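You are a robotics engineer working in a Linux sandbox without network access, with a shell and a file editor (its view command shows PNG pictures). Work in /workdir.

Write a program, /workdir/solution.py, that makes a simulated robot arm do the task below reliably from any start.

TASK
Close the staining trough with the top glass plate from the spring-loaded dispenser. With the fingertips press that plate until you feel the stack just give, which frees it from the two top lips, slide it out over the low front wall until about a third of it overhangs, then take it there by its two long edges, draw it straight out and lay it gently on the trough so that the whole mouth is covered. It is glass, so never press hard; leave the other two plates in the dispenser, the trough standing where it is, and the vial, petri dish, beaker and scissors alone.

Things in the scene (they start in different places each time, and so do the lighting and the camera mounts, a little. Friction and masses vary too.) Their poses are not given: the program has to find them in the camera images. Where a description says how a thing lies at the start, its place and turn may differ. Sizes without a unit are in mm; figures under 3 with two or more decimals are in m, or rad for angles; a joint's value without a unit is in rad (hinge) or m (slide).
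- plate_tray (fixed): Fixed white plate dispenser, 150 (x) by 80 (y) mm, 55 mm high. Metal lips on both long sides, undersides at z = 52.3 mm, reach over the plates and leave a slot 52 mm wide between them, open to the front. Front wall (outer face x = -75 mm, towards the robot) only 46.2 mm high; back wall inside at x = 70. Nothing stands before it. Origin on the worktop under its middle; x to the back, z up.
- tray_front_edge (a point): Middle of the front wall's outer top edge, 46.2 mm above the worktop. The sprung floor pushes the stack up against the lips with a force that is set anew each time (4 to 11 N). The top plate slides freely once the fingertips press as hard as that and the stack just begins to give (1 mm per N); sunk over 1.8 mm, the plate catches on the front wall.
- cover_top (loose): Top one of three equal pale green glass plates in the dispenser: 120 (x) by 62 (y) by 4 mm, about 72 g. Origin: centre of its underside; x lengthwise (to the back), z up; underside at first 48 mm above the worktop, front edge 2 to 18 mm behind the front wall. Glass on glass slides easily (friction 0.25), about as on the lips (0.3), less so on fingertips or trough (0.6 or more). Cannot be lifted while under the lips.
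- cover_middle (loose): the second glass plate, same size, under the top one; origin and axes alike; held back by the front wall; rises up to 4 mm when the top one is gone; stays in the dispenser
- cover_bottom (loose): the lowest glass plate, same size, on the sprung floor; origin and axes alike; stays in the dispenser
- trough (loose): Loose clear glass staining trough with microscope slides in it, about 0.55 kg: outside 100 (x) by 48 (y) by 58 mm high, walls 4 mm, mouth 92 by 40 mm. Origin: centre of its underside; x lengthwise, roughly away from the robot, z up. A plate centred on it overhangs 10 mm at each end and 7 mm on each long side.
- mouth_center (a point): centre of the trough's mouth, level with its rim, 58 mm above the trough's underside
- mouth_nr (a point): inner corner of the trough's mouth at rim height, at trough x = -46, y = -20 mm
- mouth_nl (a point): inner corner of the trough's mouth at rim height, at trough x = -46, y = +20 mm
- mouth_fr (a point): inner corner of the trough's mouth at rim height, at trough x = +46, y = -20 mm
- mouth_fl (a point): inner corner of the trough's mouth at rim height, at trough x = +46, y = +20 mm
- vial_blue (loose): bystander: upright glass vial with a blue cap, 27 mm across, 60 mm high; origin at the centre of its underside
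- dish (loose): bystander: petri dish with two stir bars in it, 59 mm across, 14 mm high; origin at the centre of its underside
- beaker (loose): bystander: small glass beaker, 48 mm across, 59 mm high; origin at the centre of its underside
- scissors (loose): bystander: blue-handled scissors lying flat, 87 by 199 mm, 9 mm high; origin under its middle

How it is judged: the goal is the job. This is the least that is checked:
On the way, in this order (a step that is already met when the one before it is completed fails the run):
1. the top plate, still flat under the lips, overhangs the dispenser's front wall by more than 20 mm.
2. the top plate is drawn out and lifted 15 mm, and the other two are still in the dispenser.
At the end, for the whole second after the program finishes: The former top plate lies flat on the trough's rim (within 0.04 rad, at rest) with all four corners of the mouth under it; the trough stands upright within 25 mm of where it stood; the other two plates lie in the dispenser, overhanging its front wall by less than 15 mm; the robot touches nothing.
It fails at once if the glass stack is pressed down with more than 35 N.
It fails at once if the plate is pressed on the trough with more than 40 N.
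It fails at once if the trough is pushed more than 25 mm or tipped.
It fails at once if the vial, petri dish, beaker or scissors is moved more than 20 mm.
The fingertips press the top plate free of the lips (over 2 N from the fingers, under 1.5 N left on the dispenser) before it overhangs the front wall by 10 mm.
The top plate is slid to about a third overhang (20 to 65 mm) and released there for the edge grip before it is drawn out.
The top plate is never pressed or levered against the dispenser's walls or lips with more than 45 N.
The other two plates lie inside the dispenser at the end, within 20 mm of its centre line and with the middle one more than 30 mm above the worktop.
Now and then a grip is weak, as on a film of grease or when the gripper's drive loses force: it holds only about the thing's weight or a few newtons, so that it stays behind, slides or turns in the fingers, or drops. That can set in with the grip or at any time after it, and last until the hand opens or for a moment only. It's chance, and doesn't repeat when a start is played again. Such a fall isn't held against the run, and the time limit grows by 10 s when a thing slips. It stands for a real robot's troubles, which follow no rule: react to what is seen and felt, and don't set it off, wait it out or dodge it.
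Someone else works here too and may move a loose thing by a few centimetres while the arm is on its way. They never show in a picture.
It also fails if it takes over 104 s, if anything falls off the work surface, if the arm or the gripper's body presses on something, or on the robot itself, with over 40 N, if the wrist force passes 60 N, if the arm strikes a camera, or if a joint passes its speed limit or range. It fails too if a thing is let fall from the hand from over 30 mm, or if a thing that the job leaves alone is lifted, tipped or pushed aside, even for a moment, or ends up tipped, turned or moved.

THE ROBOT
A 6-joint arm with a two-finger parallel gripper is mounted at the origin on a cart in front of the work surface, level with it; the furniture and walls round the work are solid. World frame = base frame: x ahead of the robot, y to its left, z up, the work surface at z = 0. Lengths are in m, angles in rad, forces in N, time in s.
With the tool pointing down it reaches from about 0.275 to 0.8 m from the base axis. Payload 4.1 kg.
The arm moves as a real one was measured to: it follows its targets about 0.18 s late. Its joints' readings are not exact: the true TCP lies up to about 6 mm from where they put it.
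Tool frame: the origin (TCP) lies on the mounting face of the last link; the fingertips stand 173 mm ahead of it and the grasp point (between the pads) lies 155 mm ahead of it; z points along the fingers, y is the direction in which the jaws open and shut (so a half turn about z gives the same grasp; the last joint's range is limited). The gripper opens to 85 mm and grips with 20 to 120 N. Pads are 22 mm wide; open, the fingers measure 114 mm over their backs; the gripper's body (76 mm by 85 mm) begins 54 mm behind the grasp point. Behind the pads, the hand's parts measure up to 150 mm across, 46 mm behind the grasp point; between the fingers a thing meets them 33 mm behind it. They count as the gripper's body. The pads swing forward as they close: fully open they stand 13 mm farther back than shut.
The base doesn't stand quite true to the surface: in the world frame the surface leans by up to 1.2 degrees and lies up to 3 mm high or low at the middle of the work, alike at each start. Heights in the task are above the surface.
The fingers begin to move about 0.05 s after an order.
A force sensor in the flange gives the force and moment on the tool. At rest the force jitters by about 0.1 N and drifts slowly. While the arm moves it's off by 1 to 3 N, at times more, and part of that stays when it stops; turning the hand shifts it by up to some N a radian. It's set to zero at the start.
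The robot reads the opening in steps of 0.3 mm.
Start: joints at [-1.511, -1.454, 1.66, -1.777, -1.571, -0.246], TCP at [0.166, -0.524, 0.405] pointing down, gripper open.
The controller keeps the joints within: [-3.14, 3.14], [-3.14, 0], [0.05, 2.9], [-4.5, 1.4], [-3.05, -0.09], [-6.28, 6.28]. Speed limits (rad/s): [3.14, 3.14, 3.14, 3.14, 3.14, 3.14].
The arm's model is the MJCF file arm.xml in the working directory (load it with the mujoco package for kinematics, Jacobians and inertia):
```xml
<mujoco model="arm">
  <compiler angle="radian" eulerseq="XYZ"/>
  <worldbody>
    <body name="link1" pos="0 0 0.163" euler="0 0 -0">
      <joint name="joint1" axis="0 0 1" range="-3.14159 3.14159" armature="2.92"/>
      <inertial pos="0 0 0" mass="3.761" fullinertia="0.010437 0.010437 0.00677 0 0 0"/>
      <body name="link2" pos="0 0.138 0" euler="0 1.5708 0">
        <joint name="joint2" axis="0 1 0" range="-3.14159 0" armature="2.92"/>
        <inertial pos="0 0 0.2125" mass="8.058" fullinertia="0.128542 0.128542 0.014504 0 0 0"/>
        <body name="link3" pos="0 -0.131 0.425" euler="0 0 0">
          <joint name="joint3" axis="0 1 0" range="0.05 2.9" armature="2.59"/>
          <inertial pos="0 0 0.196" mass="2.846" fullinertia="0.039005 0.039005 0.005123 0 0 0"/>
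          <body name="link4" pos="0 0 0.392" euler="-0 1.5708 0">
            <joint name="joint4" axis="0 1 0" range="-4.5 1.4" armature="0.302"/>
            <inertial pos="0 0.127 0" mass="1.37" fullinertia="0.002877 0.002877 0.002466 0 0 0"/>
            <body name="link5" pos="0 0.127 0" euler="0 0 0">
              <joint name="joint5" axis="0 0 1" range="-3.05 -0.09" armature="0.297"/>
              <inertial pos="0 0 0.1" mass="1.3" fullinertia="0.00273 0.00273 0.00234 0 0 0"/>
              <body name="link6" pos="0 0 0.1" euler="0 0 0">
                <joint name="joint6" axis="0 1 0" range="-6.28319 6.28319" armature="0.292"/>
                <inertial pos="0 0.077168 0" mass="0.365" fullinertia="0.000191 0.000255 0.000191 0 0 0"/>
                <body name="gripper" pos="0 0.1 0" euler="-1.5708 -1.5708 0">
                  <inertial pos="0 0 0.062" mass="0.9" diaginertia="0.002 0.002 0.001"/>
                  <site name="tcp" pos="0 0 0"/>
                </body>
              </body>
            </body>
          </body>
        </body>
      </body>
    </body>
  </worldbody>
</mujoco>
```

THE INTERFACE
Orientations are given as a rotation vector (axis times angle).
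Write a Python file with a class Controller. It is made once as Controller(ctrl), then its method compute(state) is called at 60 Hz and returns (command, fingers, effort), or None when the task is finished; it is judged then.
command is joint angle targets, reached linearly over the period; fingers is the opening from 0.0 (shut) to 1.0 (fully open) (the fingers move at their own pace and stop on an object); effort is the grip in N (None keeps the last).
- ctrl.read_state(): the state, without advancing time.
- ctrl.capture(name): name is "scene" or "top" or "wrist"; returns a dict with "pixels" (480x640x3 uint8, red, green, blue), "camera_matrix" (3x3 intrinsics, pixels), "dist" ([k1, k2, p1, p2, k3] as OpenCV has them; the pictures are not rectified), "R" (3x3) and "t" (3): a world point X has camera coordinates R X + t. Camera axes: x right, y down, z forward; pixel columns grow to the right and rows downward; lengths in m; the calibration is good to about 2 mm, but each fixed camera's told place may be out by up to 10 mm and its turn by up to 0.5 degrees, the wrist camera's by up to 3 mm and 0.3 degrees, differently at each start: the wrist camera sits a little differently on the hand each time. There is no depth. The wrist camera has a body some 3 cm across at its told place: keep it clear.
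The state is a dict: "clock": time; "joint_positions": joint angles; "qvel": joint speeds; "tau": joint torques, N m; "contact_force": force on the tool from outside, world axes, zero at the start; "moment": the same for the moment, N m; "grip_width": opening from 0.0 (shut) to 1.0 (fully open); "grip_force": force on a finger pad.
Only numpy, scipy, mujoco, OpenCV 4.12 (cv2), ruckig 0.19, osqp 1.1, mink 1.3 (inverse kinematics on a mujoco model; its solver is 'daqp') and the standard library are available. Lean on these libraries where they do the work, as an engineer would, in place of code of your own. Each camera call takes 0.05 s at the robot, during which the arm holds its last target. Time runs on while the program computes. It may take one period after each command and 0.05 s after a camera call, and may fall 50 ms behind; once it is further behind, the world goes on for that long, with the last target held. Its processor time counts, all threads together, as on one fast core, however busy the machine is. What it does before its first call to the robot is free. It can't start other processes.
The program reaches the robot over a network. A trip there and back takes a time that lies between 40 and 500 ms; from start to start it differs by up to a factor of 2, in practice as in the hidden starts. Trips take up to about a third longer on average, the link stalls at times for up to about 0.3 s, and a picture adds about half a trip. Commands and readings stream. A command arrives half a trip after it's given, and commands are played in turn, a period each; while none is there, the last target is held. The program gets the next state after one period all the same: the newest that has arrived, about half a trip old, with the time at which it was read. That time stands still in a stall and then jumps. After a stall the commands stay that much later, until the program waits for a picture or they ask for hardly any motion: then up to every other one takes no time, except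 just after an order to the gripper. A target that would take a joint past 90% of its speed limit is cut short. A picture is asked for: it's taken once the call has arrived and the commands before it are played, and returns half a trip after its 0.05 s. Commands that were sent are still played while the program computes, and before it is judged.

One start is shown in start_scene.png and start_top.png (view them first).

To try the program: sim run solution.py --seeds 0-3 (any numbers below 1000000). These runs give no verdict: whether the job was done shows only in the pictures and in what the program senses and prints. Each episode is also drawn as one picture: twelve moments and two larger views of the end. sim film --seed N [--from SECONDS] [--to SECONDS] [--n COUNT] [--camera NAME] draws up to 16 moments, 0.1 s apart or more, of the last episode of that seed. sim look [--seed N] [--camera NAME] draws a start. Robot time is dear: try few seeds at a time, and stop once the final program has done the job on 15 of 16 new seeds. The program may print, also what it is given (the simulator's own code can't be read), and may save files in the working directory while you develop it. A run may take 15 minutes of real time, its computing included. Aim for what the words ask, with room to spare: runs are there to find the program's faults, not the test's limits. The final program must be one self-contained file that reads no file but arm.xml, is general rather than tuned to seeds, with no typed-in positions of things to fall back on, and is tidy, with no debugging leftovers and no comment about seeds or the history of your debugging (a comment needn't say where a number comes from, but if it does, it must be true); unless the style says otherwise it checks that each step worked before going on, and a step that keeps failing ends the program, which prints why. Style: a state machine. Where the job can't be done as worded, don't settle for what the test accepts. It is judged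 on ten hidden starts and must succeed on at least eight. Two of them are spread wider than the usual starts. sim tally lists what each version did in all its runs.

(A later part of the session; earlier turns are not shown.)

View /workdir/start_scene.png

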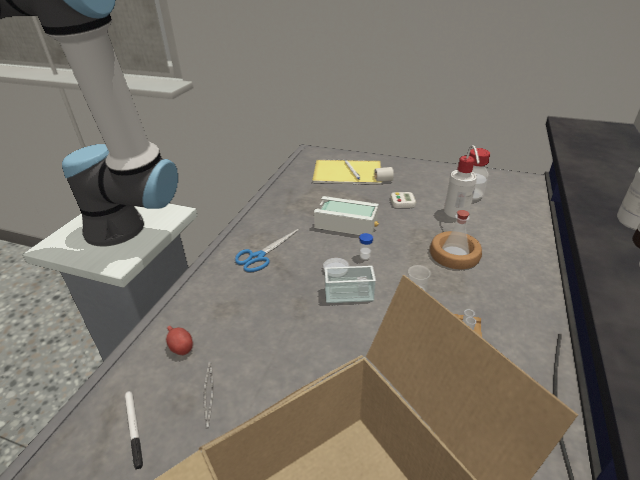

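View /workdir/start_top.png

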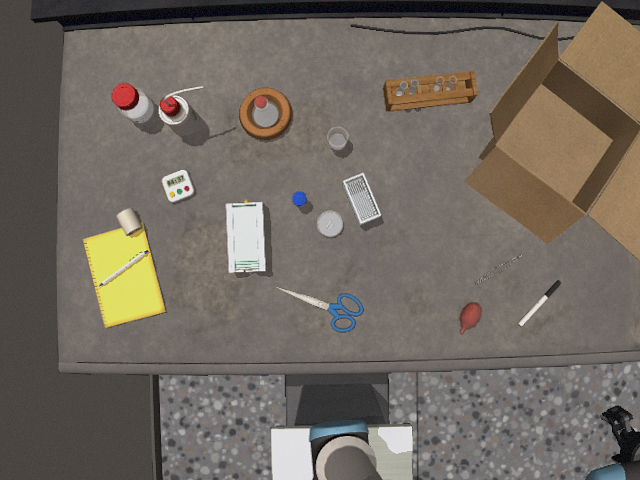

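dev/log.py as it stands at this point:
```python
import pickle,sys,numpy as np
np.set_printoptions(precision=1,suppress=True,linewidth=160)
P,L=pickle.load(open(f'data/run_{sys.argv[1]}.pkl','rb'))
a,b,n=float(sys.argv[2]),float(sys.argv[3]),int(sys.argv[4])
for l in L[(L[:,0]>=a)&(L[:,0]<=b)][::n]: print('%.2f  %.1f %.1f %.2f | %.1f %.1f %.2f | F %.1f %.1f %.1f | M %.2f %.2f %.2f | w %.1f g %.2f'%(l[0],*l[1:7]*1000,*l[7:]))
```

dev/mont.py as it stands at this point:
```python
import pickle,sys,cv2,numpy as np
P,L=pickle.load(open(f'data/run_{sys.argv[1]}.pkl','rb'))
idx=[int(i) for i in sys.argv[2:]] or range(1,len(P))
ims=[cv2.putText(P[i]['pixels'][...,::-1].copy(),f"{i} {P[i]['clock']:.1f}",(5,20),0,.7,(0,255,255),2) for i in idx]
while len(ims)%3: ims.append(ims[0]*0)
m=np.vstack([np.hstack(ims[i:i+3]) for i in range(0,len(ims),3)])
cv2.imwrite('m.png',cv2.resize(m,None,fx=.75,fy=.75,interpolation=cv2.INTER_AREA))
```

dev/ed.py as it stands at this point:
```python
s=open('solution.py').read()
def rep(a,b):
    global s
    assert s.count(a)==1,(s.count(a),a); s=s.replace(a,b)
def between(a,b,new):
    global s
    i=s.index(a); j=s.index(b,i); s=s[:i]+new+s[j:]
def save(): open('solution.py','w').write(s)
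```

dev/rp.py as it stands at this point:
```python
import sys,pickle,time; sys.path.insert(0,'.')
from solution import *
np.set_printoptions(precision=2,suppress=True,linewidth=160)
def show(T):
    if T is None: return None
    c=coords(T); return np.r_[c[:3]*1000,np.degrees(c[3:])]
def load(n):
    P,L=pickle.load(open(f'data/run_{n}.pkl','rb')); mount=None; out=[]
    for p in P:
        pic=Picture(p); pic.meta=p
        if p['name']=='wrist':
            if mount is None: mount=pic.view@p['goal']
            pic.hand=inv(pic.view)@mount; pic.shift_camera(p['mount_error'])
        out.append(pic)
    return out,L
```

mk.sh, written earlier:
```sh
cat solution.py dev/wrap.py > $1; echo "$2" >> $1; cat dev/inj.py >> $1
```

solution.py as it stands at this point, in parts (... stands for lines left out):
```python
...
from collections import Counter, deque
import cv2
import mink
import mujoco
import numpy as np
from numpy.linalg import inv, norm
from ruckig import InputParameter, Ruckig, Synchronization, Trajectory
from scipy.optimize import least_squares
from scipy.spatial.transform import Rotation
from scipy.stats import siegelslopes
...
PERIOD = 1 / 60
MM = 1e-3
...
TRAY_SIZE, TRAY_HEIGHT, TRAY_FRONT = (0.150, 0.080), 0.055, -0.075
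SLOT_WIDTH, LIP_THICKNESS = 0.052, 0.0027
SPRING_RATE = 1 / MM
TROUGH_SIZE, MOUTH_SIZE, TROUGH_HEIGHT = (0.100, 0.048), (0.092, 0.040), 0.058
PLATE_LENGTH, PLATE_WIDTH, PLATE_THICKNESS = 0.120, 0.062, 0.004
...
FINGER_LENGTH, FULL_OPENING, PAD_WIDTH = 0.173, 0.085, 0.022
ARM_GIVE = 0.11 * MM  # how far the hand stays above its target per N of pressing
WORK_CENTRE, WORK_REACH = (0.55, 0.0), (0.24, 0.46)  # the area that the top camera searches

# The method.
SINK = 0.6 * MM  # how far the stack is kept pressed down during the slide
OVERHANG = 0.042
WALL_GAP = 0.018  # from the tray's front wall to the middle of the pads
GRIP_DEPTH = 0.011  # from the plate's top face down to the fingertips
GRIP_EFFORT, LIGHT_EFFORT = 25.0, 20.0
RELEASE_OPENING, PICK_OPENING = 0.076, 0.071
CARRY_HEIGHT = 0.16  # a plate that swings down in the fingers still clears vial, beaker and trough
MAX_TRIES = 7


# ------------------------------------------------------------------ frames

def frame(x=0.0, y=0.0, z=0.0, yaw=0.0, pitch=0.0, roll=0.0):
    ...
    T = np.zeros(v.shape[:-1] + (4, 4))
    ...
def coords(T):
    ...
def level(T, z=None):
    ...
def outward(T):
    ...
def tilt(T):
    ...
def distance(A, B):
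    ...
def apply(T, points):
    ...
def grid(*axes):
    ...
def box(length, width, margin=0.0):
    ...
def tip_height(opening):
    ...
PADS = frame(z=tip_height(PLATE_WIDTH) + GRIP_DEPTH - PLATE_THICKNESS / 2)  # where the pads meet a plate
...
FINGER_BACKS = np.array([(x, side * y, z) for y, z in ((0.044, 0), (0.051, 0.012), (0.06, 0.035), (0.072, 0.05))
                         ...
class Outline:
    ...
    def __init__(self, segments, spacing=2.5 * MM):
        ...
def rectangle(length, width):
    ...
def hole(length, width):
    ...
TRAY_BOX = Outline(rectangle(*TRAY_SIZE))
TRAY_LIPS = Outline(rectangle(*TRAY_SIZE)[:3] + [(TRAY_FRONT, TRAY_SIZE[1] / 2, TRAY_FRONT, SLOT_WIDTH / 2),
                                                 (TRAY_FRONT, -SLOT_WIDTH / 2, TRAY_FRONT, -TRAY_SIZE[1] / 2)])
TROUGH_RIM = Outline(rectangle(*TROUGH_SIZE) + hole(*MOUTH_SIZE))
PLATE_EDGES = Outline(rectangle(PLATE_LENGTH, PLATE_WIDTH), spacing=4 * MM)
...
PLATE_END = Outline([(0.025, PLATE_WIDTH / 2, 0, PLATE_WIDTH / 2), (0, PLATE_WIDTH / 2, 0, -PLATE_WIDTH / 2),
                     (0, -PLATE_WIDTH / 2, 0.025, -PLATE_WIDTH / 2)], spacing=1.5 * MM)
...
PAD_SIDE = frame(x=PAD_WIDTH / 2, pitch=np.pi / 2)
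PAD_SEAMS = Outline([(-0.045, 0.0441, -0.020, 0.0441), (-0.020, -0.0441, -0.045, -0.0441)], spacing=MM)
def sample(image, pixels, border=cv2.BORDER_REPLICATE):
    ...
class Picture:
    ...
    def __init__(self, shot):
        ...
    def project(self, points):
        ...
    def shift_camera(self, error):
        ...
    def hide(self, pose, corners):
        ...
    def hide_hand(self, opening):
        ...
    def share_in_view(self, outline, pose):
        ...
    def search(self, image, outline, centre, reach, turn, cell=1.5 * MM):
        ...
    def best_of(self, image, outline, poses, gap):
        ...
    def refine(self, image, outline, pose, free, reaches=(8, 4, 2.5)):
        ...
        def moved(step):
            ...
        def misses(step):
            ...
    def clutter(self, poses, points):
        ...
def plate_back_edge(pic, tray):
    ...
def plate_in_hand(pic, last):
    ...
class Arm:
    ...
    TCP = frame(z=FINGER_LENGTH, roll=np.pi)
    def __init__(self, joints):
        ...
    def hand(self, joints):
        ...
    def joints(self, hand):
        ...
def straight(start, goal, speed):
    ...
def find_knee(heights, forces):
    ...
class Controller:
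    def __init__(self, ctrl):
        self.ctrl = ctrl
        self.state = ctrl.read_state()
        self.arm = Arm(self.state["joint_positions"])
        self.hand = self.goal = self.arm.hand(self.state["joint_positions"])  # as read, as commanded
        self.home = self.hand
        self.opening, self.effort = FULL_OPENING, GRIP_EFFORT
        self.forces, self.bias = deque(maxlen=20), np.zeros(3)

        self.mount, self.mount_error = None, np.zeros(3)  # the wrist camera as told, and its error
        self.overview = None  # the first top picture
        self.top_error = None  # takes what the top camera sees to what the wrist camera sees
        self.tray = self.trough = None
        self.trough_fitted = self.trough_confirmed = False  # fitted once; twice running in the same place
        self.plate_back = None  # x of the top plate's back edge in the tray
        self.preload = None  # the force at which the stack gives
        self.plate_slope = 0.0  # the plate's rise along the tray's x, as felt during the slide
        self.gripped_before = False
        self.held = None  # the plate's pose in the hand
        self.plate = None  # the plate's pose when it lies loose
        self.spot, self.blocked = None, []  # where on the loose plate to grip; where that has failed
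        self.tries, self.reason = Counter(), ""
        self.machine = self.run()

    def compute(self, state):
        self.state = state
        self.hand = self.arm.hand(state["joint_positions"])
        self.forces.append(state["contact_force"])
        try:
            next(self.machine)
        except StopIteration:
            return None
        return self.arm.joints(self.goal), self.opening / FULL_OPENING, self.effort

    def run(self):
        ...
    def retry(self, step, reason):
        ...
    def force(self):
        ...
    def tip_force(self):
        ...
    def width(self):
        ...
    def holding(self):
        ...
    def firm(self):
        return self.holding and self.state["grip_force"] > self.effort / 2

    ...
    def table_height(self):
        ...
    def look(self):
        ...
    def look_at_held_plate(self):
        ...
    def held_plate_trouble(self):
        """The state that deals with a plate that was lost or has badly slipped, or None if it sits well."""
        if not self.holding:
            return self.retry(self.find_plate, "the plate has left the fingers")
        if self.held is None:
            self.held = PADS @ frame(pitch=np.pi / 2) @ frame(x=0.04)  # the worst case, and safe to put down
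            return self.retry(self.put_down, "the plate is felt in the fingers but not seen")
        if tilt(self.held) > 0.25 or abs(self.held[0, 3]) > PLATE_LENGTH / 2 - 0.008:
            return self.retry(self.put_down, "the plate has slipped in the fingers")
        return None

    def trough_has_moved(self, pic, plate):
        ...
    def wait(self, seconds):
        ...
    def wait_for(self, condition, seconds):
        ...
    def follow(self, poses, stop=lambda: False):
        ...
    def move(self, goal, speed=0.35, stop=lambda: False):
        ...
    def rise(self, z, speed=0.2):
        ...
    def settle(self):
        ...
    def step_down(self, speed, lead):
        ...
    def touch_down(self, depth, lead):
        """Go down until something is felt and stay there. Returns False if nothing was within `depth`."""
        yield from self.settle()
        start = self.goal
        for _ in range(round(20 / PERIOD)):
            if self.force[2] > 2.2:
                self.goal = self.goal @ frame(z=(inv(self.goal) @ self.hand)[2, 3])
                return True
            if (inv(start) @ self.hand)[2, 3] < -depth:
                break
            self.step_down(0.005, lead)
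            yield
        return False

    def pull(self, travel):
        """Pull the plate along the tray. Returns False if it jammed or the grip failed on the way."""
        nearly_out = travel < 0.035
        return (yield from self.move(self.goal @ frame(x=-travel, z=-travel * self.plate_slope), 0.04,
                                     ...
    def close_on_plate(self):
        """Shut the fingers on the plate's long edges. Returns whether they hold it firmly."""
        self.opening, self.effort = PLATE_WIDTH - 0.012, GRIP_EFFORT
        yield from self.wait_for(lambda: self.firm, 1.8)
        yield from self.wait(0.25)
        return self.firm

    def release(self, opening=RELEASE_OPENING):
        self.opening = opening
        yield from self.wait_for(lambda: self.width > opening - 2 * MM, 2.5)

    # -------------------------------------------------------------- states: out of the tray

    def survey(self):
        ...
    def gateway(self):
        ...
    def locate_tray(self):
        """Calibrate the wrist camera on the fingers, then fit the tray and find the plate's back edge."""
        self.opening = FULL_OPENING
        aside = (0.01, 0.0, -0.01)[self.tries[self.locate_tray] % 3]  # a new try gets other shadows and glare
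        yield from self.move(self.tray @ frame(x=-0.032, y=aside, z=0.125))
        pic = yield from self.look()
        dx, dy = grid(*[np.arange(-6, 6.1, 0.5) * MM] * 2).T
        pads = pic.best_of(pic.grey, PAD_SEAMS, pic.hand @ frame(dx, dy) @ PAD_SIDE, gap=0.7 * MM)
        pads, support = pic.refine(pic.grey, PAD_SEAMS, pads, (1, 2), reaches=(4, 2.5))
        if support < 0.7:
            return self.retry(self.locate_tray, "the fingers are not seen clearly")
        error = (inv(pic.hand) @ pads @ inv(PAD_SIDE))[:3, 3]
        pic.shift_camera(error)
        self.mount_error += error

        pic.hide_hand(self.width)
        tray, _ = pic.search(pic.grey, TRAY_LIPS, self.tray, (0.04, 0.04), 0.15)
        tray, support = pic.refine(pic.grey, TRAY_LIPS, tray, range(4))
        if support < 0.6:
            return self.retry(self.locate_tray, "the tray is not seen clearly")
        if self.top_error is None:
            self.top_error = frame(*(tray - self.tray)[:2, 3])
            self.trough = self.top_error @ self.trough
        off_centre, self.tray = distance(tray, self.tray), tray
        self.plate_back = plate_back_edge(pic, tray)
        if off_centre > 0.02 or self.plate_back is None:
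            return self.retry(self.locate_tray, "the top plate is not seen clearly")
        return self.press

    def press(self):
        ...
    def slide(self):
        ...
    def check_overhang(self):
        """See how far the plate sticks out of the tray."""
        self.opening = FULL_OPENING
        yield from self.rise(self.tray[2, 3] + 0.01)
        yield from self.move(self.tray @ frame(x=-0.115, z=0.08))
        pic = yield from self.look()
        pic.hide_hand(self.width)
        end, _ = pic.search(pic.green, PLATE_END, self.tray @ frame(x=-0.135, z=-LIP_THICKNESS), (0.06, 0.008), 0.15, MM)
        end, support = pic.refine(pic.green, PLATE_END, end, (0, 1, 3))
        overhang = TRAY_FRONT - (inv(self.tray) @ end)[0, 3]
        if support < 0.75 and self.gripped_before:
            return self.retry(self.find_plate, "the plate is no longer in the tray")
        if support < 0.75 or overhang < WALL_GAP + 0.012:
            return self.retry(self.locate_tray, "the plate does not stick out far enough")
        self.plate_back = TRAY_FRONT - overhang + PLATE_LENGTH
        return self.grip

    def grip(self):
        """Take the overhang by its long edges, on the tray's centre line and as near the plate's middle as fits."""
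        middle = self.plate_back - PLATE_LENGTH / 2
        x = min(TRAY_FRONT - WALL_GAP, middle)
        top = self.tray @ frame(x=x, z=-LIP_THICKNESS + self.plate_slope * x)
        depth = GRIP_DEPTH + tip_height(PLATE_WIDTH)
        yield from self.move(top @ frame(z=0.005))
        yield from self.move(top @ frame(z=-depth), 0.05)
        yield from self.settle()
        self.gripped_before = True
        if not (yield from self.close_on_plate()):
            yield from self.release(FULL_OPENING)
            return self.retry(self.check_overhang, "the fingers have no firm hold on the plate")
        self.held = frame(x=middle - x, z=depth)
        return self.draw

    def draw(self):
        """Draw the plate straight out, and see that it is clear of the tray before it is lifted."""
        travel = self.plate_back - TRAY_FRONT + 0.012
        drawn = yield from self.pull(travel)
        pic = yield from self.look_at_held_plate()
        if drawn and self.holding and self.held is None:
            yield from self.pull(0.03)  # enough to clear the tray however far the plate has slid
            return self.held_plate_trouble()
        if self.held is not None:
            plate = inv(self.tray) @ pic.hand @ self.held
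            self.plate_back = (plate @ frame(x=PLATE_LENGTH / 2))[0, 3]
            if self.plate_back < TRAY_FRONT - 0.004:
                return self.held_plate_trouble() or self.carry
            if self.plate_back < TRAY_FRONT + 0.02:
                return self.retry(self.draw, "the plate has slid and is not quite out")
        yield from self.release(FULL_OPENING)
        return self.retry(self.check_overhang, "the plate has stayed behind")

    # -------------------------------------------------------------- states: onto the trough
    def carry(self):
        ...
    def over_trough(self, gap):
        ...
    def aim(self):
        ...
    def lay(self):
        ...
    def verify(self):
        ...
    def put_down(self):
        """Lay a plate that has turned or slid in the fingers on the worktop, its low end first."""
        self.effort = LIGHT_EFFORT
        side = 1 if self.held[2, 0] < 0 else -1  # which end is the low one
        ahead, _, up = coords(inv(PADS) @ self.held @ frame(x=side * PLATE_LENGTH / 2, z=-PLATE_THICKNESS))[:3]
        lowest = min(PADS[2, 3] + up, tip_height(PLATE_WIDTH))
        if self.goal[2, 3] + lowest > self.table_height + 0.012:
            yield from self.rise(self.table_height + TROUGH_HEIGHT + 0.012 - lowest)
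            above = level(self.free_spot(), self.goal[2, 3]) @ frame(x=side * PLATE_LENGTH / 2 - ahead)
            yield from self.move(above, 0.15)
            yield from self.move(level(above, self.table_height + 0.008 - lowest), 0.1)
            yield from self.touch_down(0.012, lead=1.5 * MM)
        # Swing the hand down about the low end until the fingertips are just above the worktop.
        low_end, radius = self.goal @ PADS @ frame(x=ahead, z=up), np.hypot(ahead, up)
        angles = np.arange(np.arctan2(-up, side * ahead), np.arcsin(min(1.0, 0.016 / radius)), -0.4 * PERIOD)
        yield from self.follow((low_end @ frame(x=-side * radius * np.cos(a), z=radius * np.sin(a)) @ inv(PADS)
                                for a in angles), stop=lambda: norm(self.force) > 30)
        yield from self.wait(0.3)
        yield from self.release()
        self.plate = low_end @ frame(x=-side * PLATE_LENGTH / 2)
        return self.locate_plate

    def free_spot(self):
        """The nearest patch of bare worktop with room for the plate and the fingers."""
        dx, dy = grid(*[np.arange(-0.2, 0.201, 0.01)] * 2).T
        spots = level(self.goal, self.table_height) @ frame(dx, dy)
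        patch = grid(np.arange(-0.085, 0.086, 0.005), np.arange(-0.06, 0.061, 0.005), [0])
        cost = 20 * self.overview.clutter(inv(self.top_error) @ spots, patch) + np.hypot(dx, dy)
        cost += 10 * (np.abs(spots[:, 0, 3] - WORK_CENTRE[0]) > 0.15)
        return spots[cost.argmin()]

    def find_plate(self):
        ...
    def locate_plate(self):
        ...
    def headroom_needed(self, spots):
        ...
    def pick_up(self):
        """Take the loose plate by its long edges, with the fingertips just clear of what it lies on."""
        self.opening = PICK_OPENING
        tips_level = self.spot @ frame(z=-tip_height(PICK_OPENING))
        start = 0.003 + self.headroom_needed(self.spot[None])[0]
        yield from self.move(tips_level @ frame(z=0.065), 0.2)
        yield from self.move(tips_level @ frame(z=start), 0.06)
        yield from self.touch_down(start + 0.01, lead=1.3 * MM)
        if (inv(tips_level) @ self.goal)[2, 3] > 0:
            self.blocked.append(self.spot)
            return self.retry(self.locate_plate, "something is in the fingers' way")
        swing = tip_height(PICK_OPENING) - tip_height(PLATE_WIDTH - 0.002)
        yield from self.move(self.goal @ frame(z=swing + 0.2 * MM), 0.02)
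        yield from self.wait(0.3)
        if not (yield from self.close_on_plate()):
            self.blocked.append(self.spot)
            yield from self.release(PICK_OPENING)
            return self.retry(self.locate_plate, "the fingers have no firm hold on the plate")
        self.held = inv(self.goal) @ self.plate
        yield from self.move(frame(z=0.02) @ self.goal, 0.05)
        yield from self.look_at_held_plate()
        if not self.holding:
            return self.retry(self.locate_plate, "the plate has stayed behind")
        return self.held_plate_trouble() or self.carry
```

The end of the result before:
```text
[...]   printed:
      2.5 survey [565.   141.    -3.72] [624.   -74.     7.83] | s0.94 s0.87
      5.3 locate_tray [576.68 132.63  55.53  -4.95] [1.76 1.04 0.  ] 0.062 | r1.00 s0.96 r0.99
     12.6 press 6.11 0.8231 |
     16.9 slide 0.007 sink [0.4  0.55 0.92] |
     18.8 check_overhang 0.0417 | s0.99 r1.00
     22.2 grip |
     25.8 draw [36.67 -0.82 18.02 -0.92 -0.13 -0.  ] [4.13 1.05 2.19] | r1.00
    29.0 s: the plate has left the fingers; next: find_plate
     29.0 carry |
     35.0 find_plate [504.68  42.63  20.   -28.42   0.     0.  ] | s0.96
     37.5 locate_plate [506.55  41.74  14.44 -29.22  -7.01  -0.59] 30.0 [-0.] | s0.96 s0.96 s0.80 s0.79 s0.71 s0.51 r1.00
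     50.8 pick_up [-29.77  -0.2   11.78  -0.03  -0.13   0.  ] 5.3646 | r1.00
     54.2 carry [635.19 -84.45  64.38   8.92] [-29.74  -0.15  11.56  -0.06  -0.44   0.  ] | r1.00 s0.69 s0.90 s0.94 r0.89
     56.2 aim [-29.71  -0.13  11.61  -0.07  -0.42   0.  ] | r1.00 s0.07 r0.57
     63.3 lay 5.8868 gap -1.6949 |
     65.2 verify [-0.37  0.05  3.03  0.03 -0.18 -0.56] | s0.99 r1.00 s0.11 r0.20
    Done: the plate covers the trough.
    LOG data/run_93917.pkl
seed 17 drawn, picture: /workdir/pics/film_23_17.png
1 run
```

```bash
cd /workdir; python dev/log.py 29373 35 43.3 14; echo;python dev/log.py 29373 49 55 14; sim film --seed 15 --from 30 --to 44 --n 12; python dev/mont.py 29373 3 6 7 8 9 10
```

View /workdir/m.png

```text
35.01  503.5 167.8 101.46 | 503.4 167.8 101.68 | F -1.1 -0.7 -0.5 | M 0.06 -0.12 0.06 | w 60.6 g 29.06
35.17  503.5 167.8 101.46 | 503.5 167.8 101.46 | F -1.1 -0.8 -0.6 | M 0.05 -0.11 0.06 | w 60.6 g 29.06
35.47  503.5 167.8 100.46 | 503.5 167.8 101.42 | F 0.1 0.1 0.2 | M 0.06 -0.10 0.06 | w 60.6 g 29.06
35.71  503.5 167.8 99.73 | 503.5 167.8 101.23 | F 0.1 0.2 0.0 | M 0.05 -0.11 0.06 | w 60.6 g 29.06
35.94  503.5 167.8 98.83 | 503.5 167.8 100.33 | F -0.1 -0.1 0.3 | M 0.05 -0.11 0.07 | w 60.6 g 29.06
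36.17  503.5 167.8 98.09 | 503.5 167.8 99.59 | F -0.1 0.2 0.2 | M 0.05 -0.11 0.06 | w 60.6 g 29.06
36.40  503.5 167.8 97.31 | 503.5 167.8 98.81 | F -0.1 0.1 0.3 | M 0.05 -0.12 0.06 | w 60.6 g 29.06
36.62  503.5 167.8 96.56 | 503.5 167.8 98.06 | F 0.2 -0.2 0.5 | M 0.05 -0.11 0.06 | w 60.6 g 29.06
36.86  503.5 167.8 95.80 | 503.5 167.8 97.30 | F -0.1 -0.4 0.2 | M 0.06 -0.11 0.06 | w 60.6 g 29.06
37.11  503.5 167.8 94.91 | 503.5 167.8 96.40 | F -0.1 0.1 0.5 | M 0.06 -0.11 0.06 | w 60.6 g 29.06
37.34  503.5 167.8 94.12 | 503.5 167.8 95.62 | F 0.1 -0.1 0.3 | M 0.05 -0.11 0.06 | w 60.6 g 29.06
37.57  503.5 167.8 93.31 | 503.5 167.8 94.81 | F 0.3 0.3 0.2 | M 0.05 -0.11 0.06 | w 60.6 g 29.06
37.80  503.5 167.8 92.55 | 503.5 167.8 94.05 | F -0.2 -0.1 0.1 | M 0.06 -0.10 0.05 | w 60.6 g 29.06
38.03  503.5 167.8 91.71 | 503.5 167.8 93.21 | F 0.2 -0.6 0.1 | M 0.06 -0.10 0.04 | w 60.6 g 29.06
38.26  503.5 167.8 90.98 | 503.5 167.8 92.48 | F 0.2 -0.4 0.6 | M 0.07 -0.10 0.04 | w 60.6 g 29.10
38.49  497.2 166.0 93.51 | 503.8 167.9 92.12 | F 0.9 1.0 7.3 | M 0.29 -0.06 0.04 | w 60.6 g 29.63
38.73  487.4 163.3 94.61 | 503.8 167.8 92.14 | F 0.5 1.0 6.0 | M 0.28 -0.10 0.05 | w 60.6 g 29.55
38.97  477.4 160.5 94.75 | 496.5 165.8 93.45 | F 0.5 -0.3 -0.0 | M 0.05 -0.10 0.04 | w 60.6 g 29.11
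39.21  467.5 157.7 93.93 | 486.6 163.0 94.54 | F 0.4 -0.1 -0.4 | M 0.05 -0.10 0.05 | w 60.6 g 29.10
39.43  457.8 155.0 92.16 | 477.0 160.4 94.62 | F 0.7 -0.4 -0.4 | M 0.04 -0.09 0.05 | w 60.6 g 29.10
39.67  448.2 152.3 89.44 | 466.8 157.5 93.72 | F -0.1 -0.2 -0.4 | M 0.05 -0.11 0.04 | w 60.6 g 29.10
39.87  438.9 149.7 85.81 | 459.0 155.3 92.44 | F 1.3 0.9 7.3 | M 0.38 -0.38 0.06 | w 60.6 g 29.68
40.14  430.0 147.2 81.30 | 448.8 152.4 90.57 | F 3.2 3.8 18.3 | M 0.94 -0.50 0.03 | w 60.6 g 32.52
40.38  421.5 144.8 75.95 | 439.7 149.8 86.96 | F 2.4 2.4 21.2 | M 0.78 -0.27 0.02 | w 60.6 g 36.83
40.60  413.5 142.6 69.80 | 431.2 147.3 82.64 | F 0.3 1.5 24.2 | M 0.18 -0.06 0.02 | w 60.9 g 41.35
40.84  406.2 140.5 62.90 | 422.6 144.7 77.15 | F -2.2 -1.3 27.1 | M -0.35 0.31 -0.01 | w 60.9 g 46.65
41.06  399.5 138.6 55.32 | 415.2 142.6 71.46 | F -3.7 -0.3 25.1 | M -0.37 0.64 -0.05 | w 60.9 g 49.18
41.31  393.4 137.0 47.13 | 407.0 140.3 63.74 | F -5.1 -1.4 22.7 | M -0.61 0.92 0.01 | w 60.9 g 45.50
41.53  388.2 135.5 38.38 | 400.6 138.7 56.45 | F -2.1 -0.9 11.1 | M -0.26 0.32 0.03 | w 60.6 g 39.89
41.77  383.7 134.2 29.17 | 394.3 137.1 47.99 | F -0.8 -0.8 6.9 | M 0.00 0.05 0.05 | w 60.6 g 37.37
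42.00  380.1 133.2 19.57 | 389.1 135.7 39.50 | F -1.1 -0.5 5.3 | M 0.13 -0.03 0.05 | w 60.6 g 35.97
42.24  377.4 132.5 9.66 | 384.3 134.3 29.94 | F -0.9 -0.4 3.9 | M 0.10 -0.08 0.07 | w 60.6 g 34.58
42.47  375.8 132.0 0.98 | 380.8 133.4 20.66 | F -1.0 -0.4 3.2 | M 0.11 -0.09 0.06 | w 60.6 g 33.55
42.67  375.8 132.0 0.98 | 378.2 132.6 11.84 | F -0.5 0.0 2.5 | M 0.10 -0.11 0.06 | w 60.6 g 32.80
42.92  375.8 132.0 0.98 | 376.2 132.1 2.76 | F -0.4 -0.1 2.6 | M 0.10 -0.10 0.05 | w 60.6 g 32.33
43.17  375.8 132.0 0.99 | 375.8 132.0 1.10 | F 0.6 -0.2 0.9 | M 0.05 -0.07 0.04 | w 75.2 g 0.00

49.00  408.5 142.0 2.13 | 408.5 142.0 2.55 | F -0.1 0.1 -0.0 | M 0.06 -0.10 0.06 | w 71.0 g 0.00
49.23  408.5 142.0 1.24 | 408.5 142.0 2.55 | F -0.3 0.3 0.3 | M 0.06 -0.10 0.05 | w 71.0 g 0.00
49.46  408.5 142.0 0.66 | 408.6 142.0 1.96 | F 0.1 0.0 -0.3 | M 0.06 -0.10 0.06 | w 71.0 g 0.00
49.70  408.5 142.0 -0.07 | 408.5 142.0 1.23 | F 0.4 -0.0 0.2 | M 0.07 -0.10 0.04 | w 71.0 g 0.00
49.93  408.5 142.0 -0.70 | 408.5 142.0 0.60 | F 0.0 0.2 0.1 | M 0.06 -0.10 0.06 | w 71.0 g 0.00
50.16  408.5 142.0 -1.33 | 408.5 142.0 -0.03 | F 0.1 -0.0 0.5 | M 0.05 -0.09 0.05 | w 71.0 g 0.00
50.38  408.5 142.0 -2.00 | 408.5 142.0 -0.70 | F 0.3 -0.2 -0.0 | M 0.06 -0.11 0.05 | w 71.0 g 0.00
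50.63  408.5 142.0 -2.70 | 408.6 142.0 -1.40 | F 0.2 -0.0 0.4 | M 0.05 -0.10 0.05 | w 71.0 g 0.00
50.87  408.5 142.0 -3.39 | 408.5 142.0 -2.09 | F 0.4 -0.1 0.1 | M 0.05 -0.10 0.05 | w 71.0 g 0.00
51.10  408.5 142.0 -4.06 | 408.5 142.0 -2.76 | F 0.0 -0.3 -0.3 | M 0.05 -0.10 0.05 | w 71.0 g 0.00
51.32  408.5 142.0 -4.70 | 408.5 142.0 -3.40 | F -0.0 -0.3 0.0 | M 0.05 -0.09 0.05 | w 71.0 g 0.00
51.57  408.5 142.0 -5.41 | 408.5 142.0 -4.11 | F -0.0 -0.0 0.0 | M 0.05 -0.09 0.04 | w 71.0 g 0.00
51.79  408.5 142.0 -6.02 | 408.5 142.0 -4.72 | F 0.0 0.0 -0.1 | M 0.05 -0.10 0.05 | w 71.0 g 0.00
51.99  408.5 142.0 -6.59 | 408.5 142.0 -5.29 | F 0.4 0.1 0.1 | M 0.05 -0.10 0.05 | w 71.0 g 0.00
52.26  408.5 142.0 -7.36 | 408.5 142.0 -6.07 | F 0.4 0.3 -0.6 | M 0.04 -0.09 0.06 | w 71.0 g 0.00
52.49  408.5 142.0 -8.00 | 408.6 142.0 -6.70 | F 0.3 0.1 -0.1 | M 0.05 -0.10 0.06 | w 71.0 g 0.00
52.69  408.5 142.0 -8.59 | 408.6 142.0 -7.29 | F 0.1 0.3 -0.1 | M 0.05 -0.09 0.05 | w 71.0 g 0.00
52.97  408.5 142.0 -7.83 | 408.6 141.9 -7.95 | F -3.9 1.2 9.4 | M -0.28 1.00 -0.12 | w 71.0 g 4.75
53.18  408.5 142.0 -5.34 | 408.7 141.9 -8.19 | F -13.0 4.4 27.8 | M -0.95 3.25 -0.46 | w 71.0 g 13.86
53.43  408.5 142.0 -4.74 | 408.6 142.0 -7.53 | F 0.0 -0.1 0.1 | M 0.05 -0.09 0.05 | w 71.0 g 0.00
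53.67  408.5 142.0 -4.74 | 408.6 142.0 -5.35 | F 0.3 -0.0 -0.7 | M 0.04 -0.08 0.05 | w 71.0 g 0.00
53.90  408.5 142.0 -4.74 | 408.6 142.0 -4.79 | F 0.2 -0.0 -0.4 | M 0.04 -0.08 0.06 | w 71.0 g 0.00
54.13  408.5 142.0 -4.74 | 408.7 142.0 -4.57 | F -0.5 0.4 3.3 | M 0.00 0.14 0.06 | w 60.3 g 26.12
54.37  408.5 142.0 -4.08 | 408.7 142.0 -4.57 | F -0.7 0.0 3.4 | M 0.00 0.13 0.05 | w 60.3 g 26.15
54.60  408.5 142.0 4.68 | 408.7 142.0 -4.57 | F -0.6 -0.1 3.3 | M 0.01 0.12 0.06 | w 60.3 g 26.16
54.83  408.5 142.0 14.18 | 408.5 142.0 -3.21 | F 0.5 -0.2 -1.2 | M 0.05 -0.09 0.04 | w 60.3 g 27.19
picture: /workdir/pics/part_2_15.png
```

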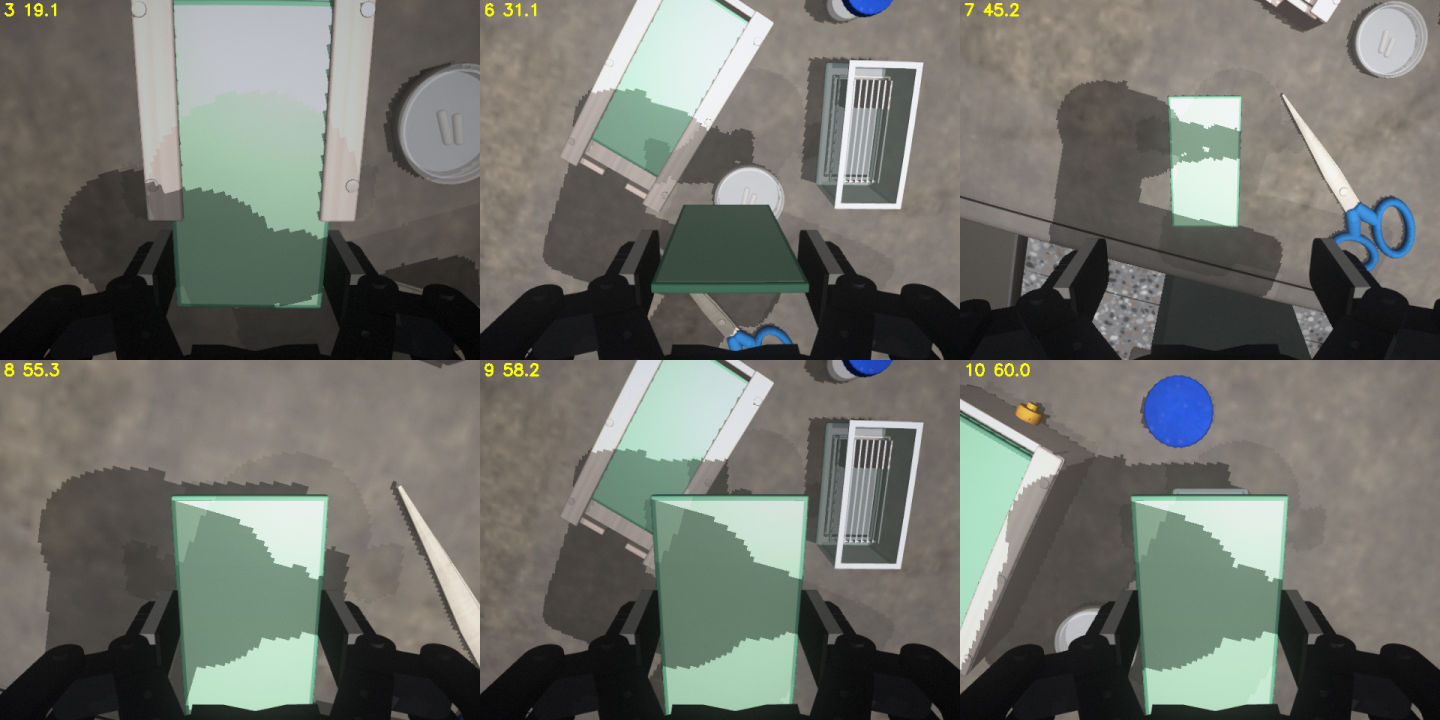

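```bash
cd /workdir; python - <<'E'
import sys; sys.path.insert(0,'dev')
from ed import *
import ed
rep("GRIP_EFFORT, LIGHT_EFFORT = 25.0, 20.0","GRIP_EFFORT = 20.0")
rep("        self.effort = LIGHT_EFFORT\n","")
rep("self.opening, self.effort = FULL_OPENING, GRIP_EFFORT","self.opening = FULL_OPENING")
rep("self.opening, self.effort = PLATE_WIDTH - 0.012, GRIP_EFFORT","self.opening = PLATE_WIDTH - 0.012")
rep("> self.effort / 2","> GRIP_EFFORT / 2")
rep("FULL_OPENING, self.effort\n","FULL_OPENING, GRIP_EFFORT\n")
rep("RELEASE_OPENING, PICK_OPENING = 0.076, 0.071","CLEAR_OPENING = 0.072  # just clear of the plate")
ed.s=ed.s.replace("release(PICK_OPENING)","release()").replace("PICK_OPENING","CLEAR_OPENING").replace("RELEASE_OPENING","CLEAR_OPENING")
rep("start = 0.003 + self","start = 0.001 + self")
rep("self.touch_down(start + 0.01, lead=1.3 * MM)","self.touch_down(start + 0.011, lead=0.9 * MM)")
rep("self.touch_down(0.012, lead=1.5 * MM)","self.touch_down(0.012, lead=1.2 * MM)")
rep('''            self.blocked.append(self.spot)
            yield from self.release()
''','''            if not self.holding:
                self.blocked.append(self.spot)
            yield from self.release()
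''')
rep("cost += 10 * (np.abs(spots[:, 0, 3] - WORK_CENTRE[0]) > 0.15)","cost += 5 * np.maximum(np.abs(spots[:, 0, 3] - WORK_CENTRE[0]) - 0.08, 0)  # well in from the edge")
rep("tilt(self.held) > 0.25","tilt(self.held) > 0.45")
between('''        travel = self.plate_back - TRAY_FRONT + 0.012
''','''        yield from self.release(FULL_OPENING)
        return self.retry(self.check_overhang, "the plate has stayed behind")''','''        start = self.goal
        drawn = yield from self.pull(self.plate_back - TRAY_FRONT + 0.012)
        self.plate_back -= distance(start, self.goal)  # at best: the plate may have lagged behind
        pic = yield from self.look_at_held_plate()
        if drawn and self.holding and self.held is None:
            yield from self.pull(0.03)  # enough to clear the tray however far the plate has slid
            return self.held_plate_trouble()
        if self.held is not None:
            back = inv(self.tray) @ pic.hand @ self.held @ frame(x=PLATE_LENGTH / 2)
            self.plate_back = max(self.plate_back, back[0, 3])
            if self.plate_back < TRAY_FRONT - 0.004:
                return self.held_plate_trouble() or self.carry
            if self.plate_back < TRAY_FRONT + 0.02:
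                return self.retry(self.draw, "the plate is not quite out")
''')
rep('''"the plate has stayed behind")

    # -------------------------------------------------------------- states: onto''','''"the grip failed with the plate still in the tray")

    # -------------------------------------------------------------- states: onto''')
save()
E
cat > dev/inj2.py <<'E'
_B2 = Controller
class Controller(_B2):
    def carry(s):
        if s.tries[s.carry] == 1: s.trough = s.trough @ frame(-0.025, -0.04 * np.sign((inv(s.trough) @ s.tray)[1, 3]), 0, 0.2)
        r = yield from _B2.carry(s)
        if r.__name__ == 'aim' and not hasattr(s, '_x'): s._x = 1; s.trough = s.trough @ frame(*SH)
        return r
E
(cat solution.py dev/wrap.py; echo "SH=(0.01,0.025)"; cat dev/inj2.py) > i1.py; (cat solution.py dev/wrap.py; echo "SH=(-0.03,0.004)"; cat dev/inj2.py) > i2.py
sim run i1.py --seeds 20; sim run i2.py --seeds 21; sh dev/mk.sh i3.py "STATE,T0,DUR,OPEN,SHIFT='draw',2.45,1.2,61.62,0"; sim run i3.py --seeds 22
```

```text
seed 20: ran (42.18 s, 1.41 s of it while the program computed)
  peaks (forces smoothed over 0.04 s; joint_speed as a share of its limit): {'wrist_N': 7.0, 'joint_speed': 0.24}
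  printed:
      2.4 survey [ 586. -147.    0.] [586.   154.    39.13] | s0.94 s0.90
      4.4 locate_tray [ 590.18 -140.32   59.32    0.61] [-0.21  0.15  0.  ] 0.052 | r1.00 s0.95 r1.00
      9.7 press 5.33 0.2987 |
     13.5 slide 0.0071 sink [0.3  0.54 0.65] |
     15.1 check_overhang 0.0414 | s0.99 r1.00
     18.2 grip |
     21.6 draw [36.88 -0.58 18.18 -0.72  0.09 -0.  ] [3.95 0.77 2.04] | r1.00
    24.8 s: the trough is not in full view; next: carry
     24.8 carry [589.7  160.36  56.02  39.13] [36.94 -0.61 17.95 -0.75  0.35  0.  ] | r1.00 s0.42 s0.41 s0.39 r0.96
     26.5 carry [584.7  186.22  59.7   38.68] [36.94 -0.57 17.93 -0.75  0.35  0.  ] | r1.00 s0.85 s0.84 s0.59 r0.95
    28.3 s: the trough seems to have moved; next: carry
     28.3 aim [36.93 -0.56 18.   -0.74  0.26  0.  ] | r1.00 s0.26 r1.00
    30.8 s: the trough is not in full view; next: carry
     30.8 carry [589.08 161.54  56.02  38.68] [36.91 -0.59 17.96 -0.73  0.27  0.  ] | r1.00 s0.65 s0.54 s0.50 r0.93
     32.3 carry [592.52 160.47  59.7   38.7 ] [36.93 -0.56 17.93 -0.75  0.32  0.  ] | r1.00 s0.82 s0.79 s0.68 r0.94
     34.0 aim [36.91 -0.56 18.02 -0.75  0.23  0.  ] | r1.00 s0.07 r0.23
     38.9 lay 7.9385 gap -0.3453 |
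     40.6 verify [ 0.31  1.01  4.2   0.24  0.27 -1.03] | s0.99 r1.00 s0.16 r0.25
    Done: the plate covers the trough.
    LOG data/run_40429.pkl
seed 20 drawn, picture: /workdir/pics/film_24_20.png
1 run
seed 21: ran (61.68 s, 1.73 s of it while the program computed)
  peaks (forces smoothed over 0.04 s; joint_speed as a share of its limit): {'wrist_N': 6.0, 'joint_speed': 0.29}
  printed:
      2.3 survey [679.  195.  -14.9] [592.   -50.   -39.13] | s0.93 s0.84
      5.0 locate_tray [671.7  181.96  53.83 -14.35] [0.97 0.39 0.  ] 0.055 | r1.00 s0.90 r0.96
     10.1 press 5.25 -0.4552 |
     14.0 slide 0.0103 sink [0.33 0.43 0.64] |
     15.5 check_overhang 0.0415 | s0.99 r1.00
     18.6 grip |
     21.8 draw [36.81  0.15 18.23  0.44 -0.18 -0.  ] [3.54 1.03 1.36] | r1.00
    24.8 s: the trough is not in full view; next: carry
     24.8 carry [588.66 -63.13  63.28 -39.13] [36.82  0.15 18.13  0.45 -0.09 -0.  ] | r1.00 s0.39 s0.41 s0.45 r1.00
     26.5 carry [566.24 -40.7   63.41 -38.33] [36.8   0.14 18.13  0.45 -0.15 -0.  ] | r1.00 s0.76 s0.91 s0.96 r0.95
     28.2 aim [36.78  0.15 18.13  0.43 -0.15  0.  ] | r1.00 s0.06 r0.08
     33.9 lay 6.0041 gap -1.8472 |
    35.5 s: the trough's rim shows beside the plate; next: locate_plate
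     35.5 verify [ 0.09  0.16  3.82  0.09 -1.22 -0.37] | s0.98 r1.00 s0.26 r1.00
     36.7 locate_plate [566.45 -40.65  67.2  -38.27   0.     0.  ] 5.0 [-0.] | s0.51 s0.50 s0.48 s0.49 s0.50 s0.96 r1.00
     48.8 pick_up [-4.67 -0.14 15.63 -0.   -0.82  0.  ] 5.8772 | r1.00
     51.3 carry [587.48 -62.2   63.71 -38.32] [-4.65 -0.16 15.76  0.02 -0.75 -0.  ] | r1.00 s0.74 s0.95 s0.96 r0.96
     53.1 aim [-4.66 -0.16 15.66  0.01 -0.79  0.  ] | r1.00 s0.06 r0.00
     58.5 lay 6.8908 gap -1.3457 |
     60.1 verify [-0.33  0.44  3.87  0.05 -1.16 -0.35] | s0.98 r1.00 s0.19 r0.14
    Done: the plate covers the trough.
    LOG data/run_17774.pkl
seed 21 drawn, picture: /workdir/pics/film_25_21.png
1 run
seed 22: ran (51.52 s, 1.47 s of it while the program computed)
  peaks (forces smoothed over 0.04 s; joint_speed as a share of its limit): {'wrist_N': 15.12, 'joint_speed': 0.27}
  printed:
      2.4 survey [565.   -48.     3.72] [620.   108.    -3.91] | s0.94 s0.85
      4.6 locate_tray [569.5  -49.46  55.91   5.21] [-1.23  0.09 -0.  ] 0.054 | r1.00 s0.95 r0.99
      9.8 press 4.91 -1.686 |
     13.7 slide 0.0055 sink [0.37 0.58 0.75] |
     15.4 check_overhang 0.0423 | s0.99 r1.00
     18.8 grip |
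    22.3 s: the plate has slipped in the fingers; next: put_down
     22.3 draw [31.88 -0.08 -0.64  0.08 28.07  0.04] [3.33 0.71 2.05] | r0.41 r1.00
     24.2 put_down [410.37 -63.97   4.77   5.21   0.     0.  ] [2.26 1.19 9.49] |
     26.7 locate_plate [412.06 -64.2   15.3    4.52  -0.82   8.71] -5.0 [-0.] | s0.78 s0.97 s0.91 s0.76 s0.60 s0.42 r1.00
     37.4 pick_up [ 4.44 -0.07  7.71 -0.03  0.53  0.  ] 14.4736 | r1.00
     40.6 carry [624.26 106.35  60.38  -4.51] [ 4.43 -0.02  7.42 -0.03  0.4  -0.  ] | r0.98 s0.89 s0.92 s0.80 r1.00
     42.5 aim [ 4.45 -0.07  7.73 -0.01  0.57  0.  ] | r1.00 s0.10 r0.10
     48.2 lay 6.4198 gap -0.5663 |
     49.9 verify [ 0.49  0.57  4.27  0.06 -0.56 -0.31] | s0.98 r1.00 s0.10 r0.07
    Done: the plate covers the trough.
    LOG data/run_46913.pkl
seed 22 drawn, picture: /workdir/pics/film_26_22.png
1 run
```

```bash
cd /workdir; python dev/mont.py 46913 0 3 4 5 6 8; python - <<'E'
import sys; sys.path.insert(0,'dev')
from rp import *
P,_=load('46913'); print(len(P))
E
```

View /workdir/m.png

View /workdir/pics/film_26_22.png

```text
9
```

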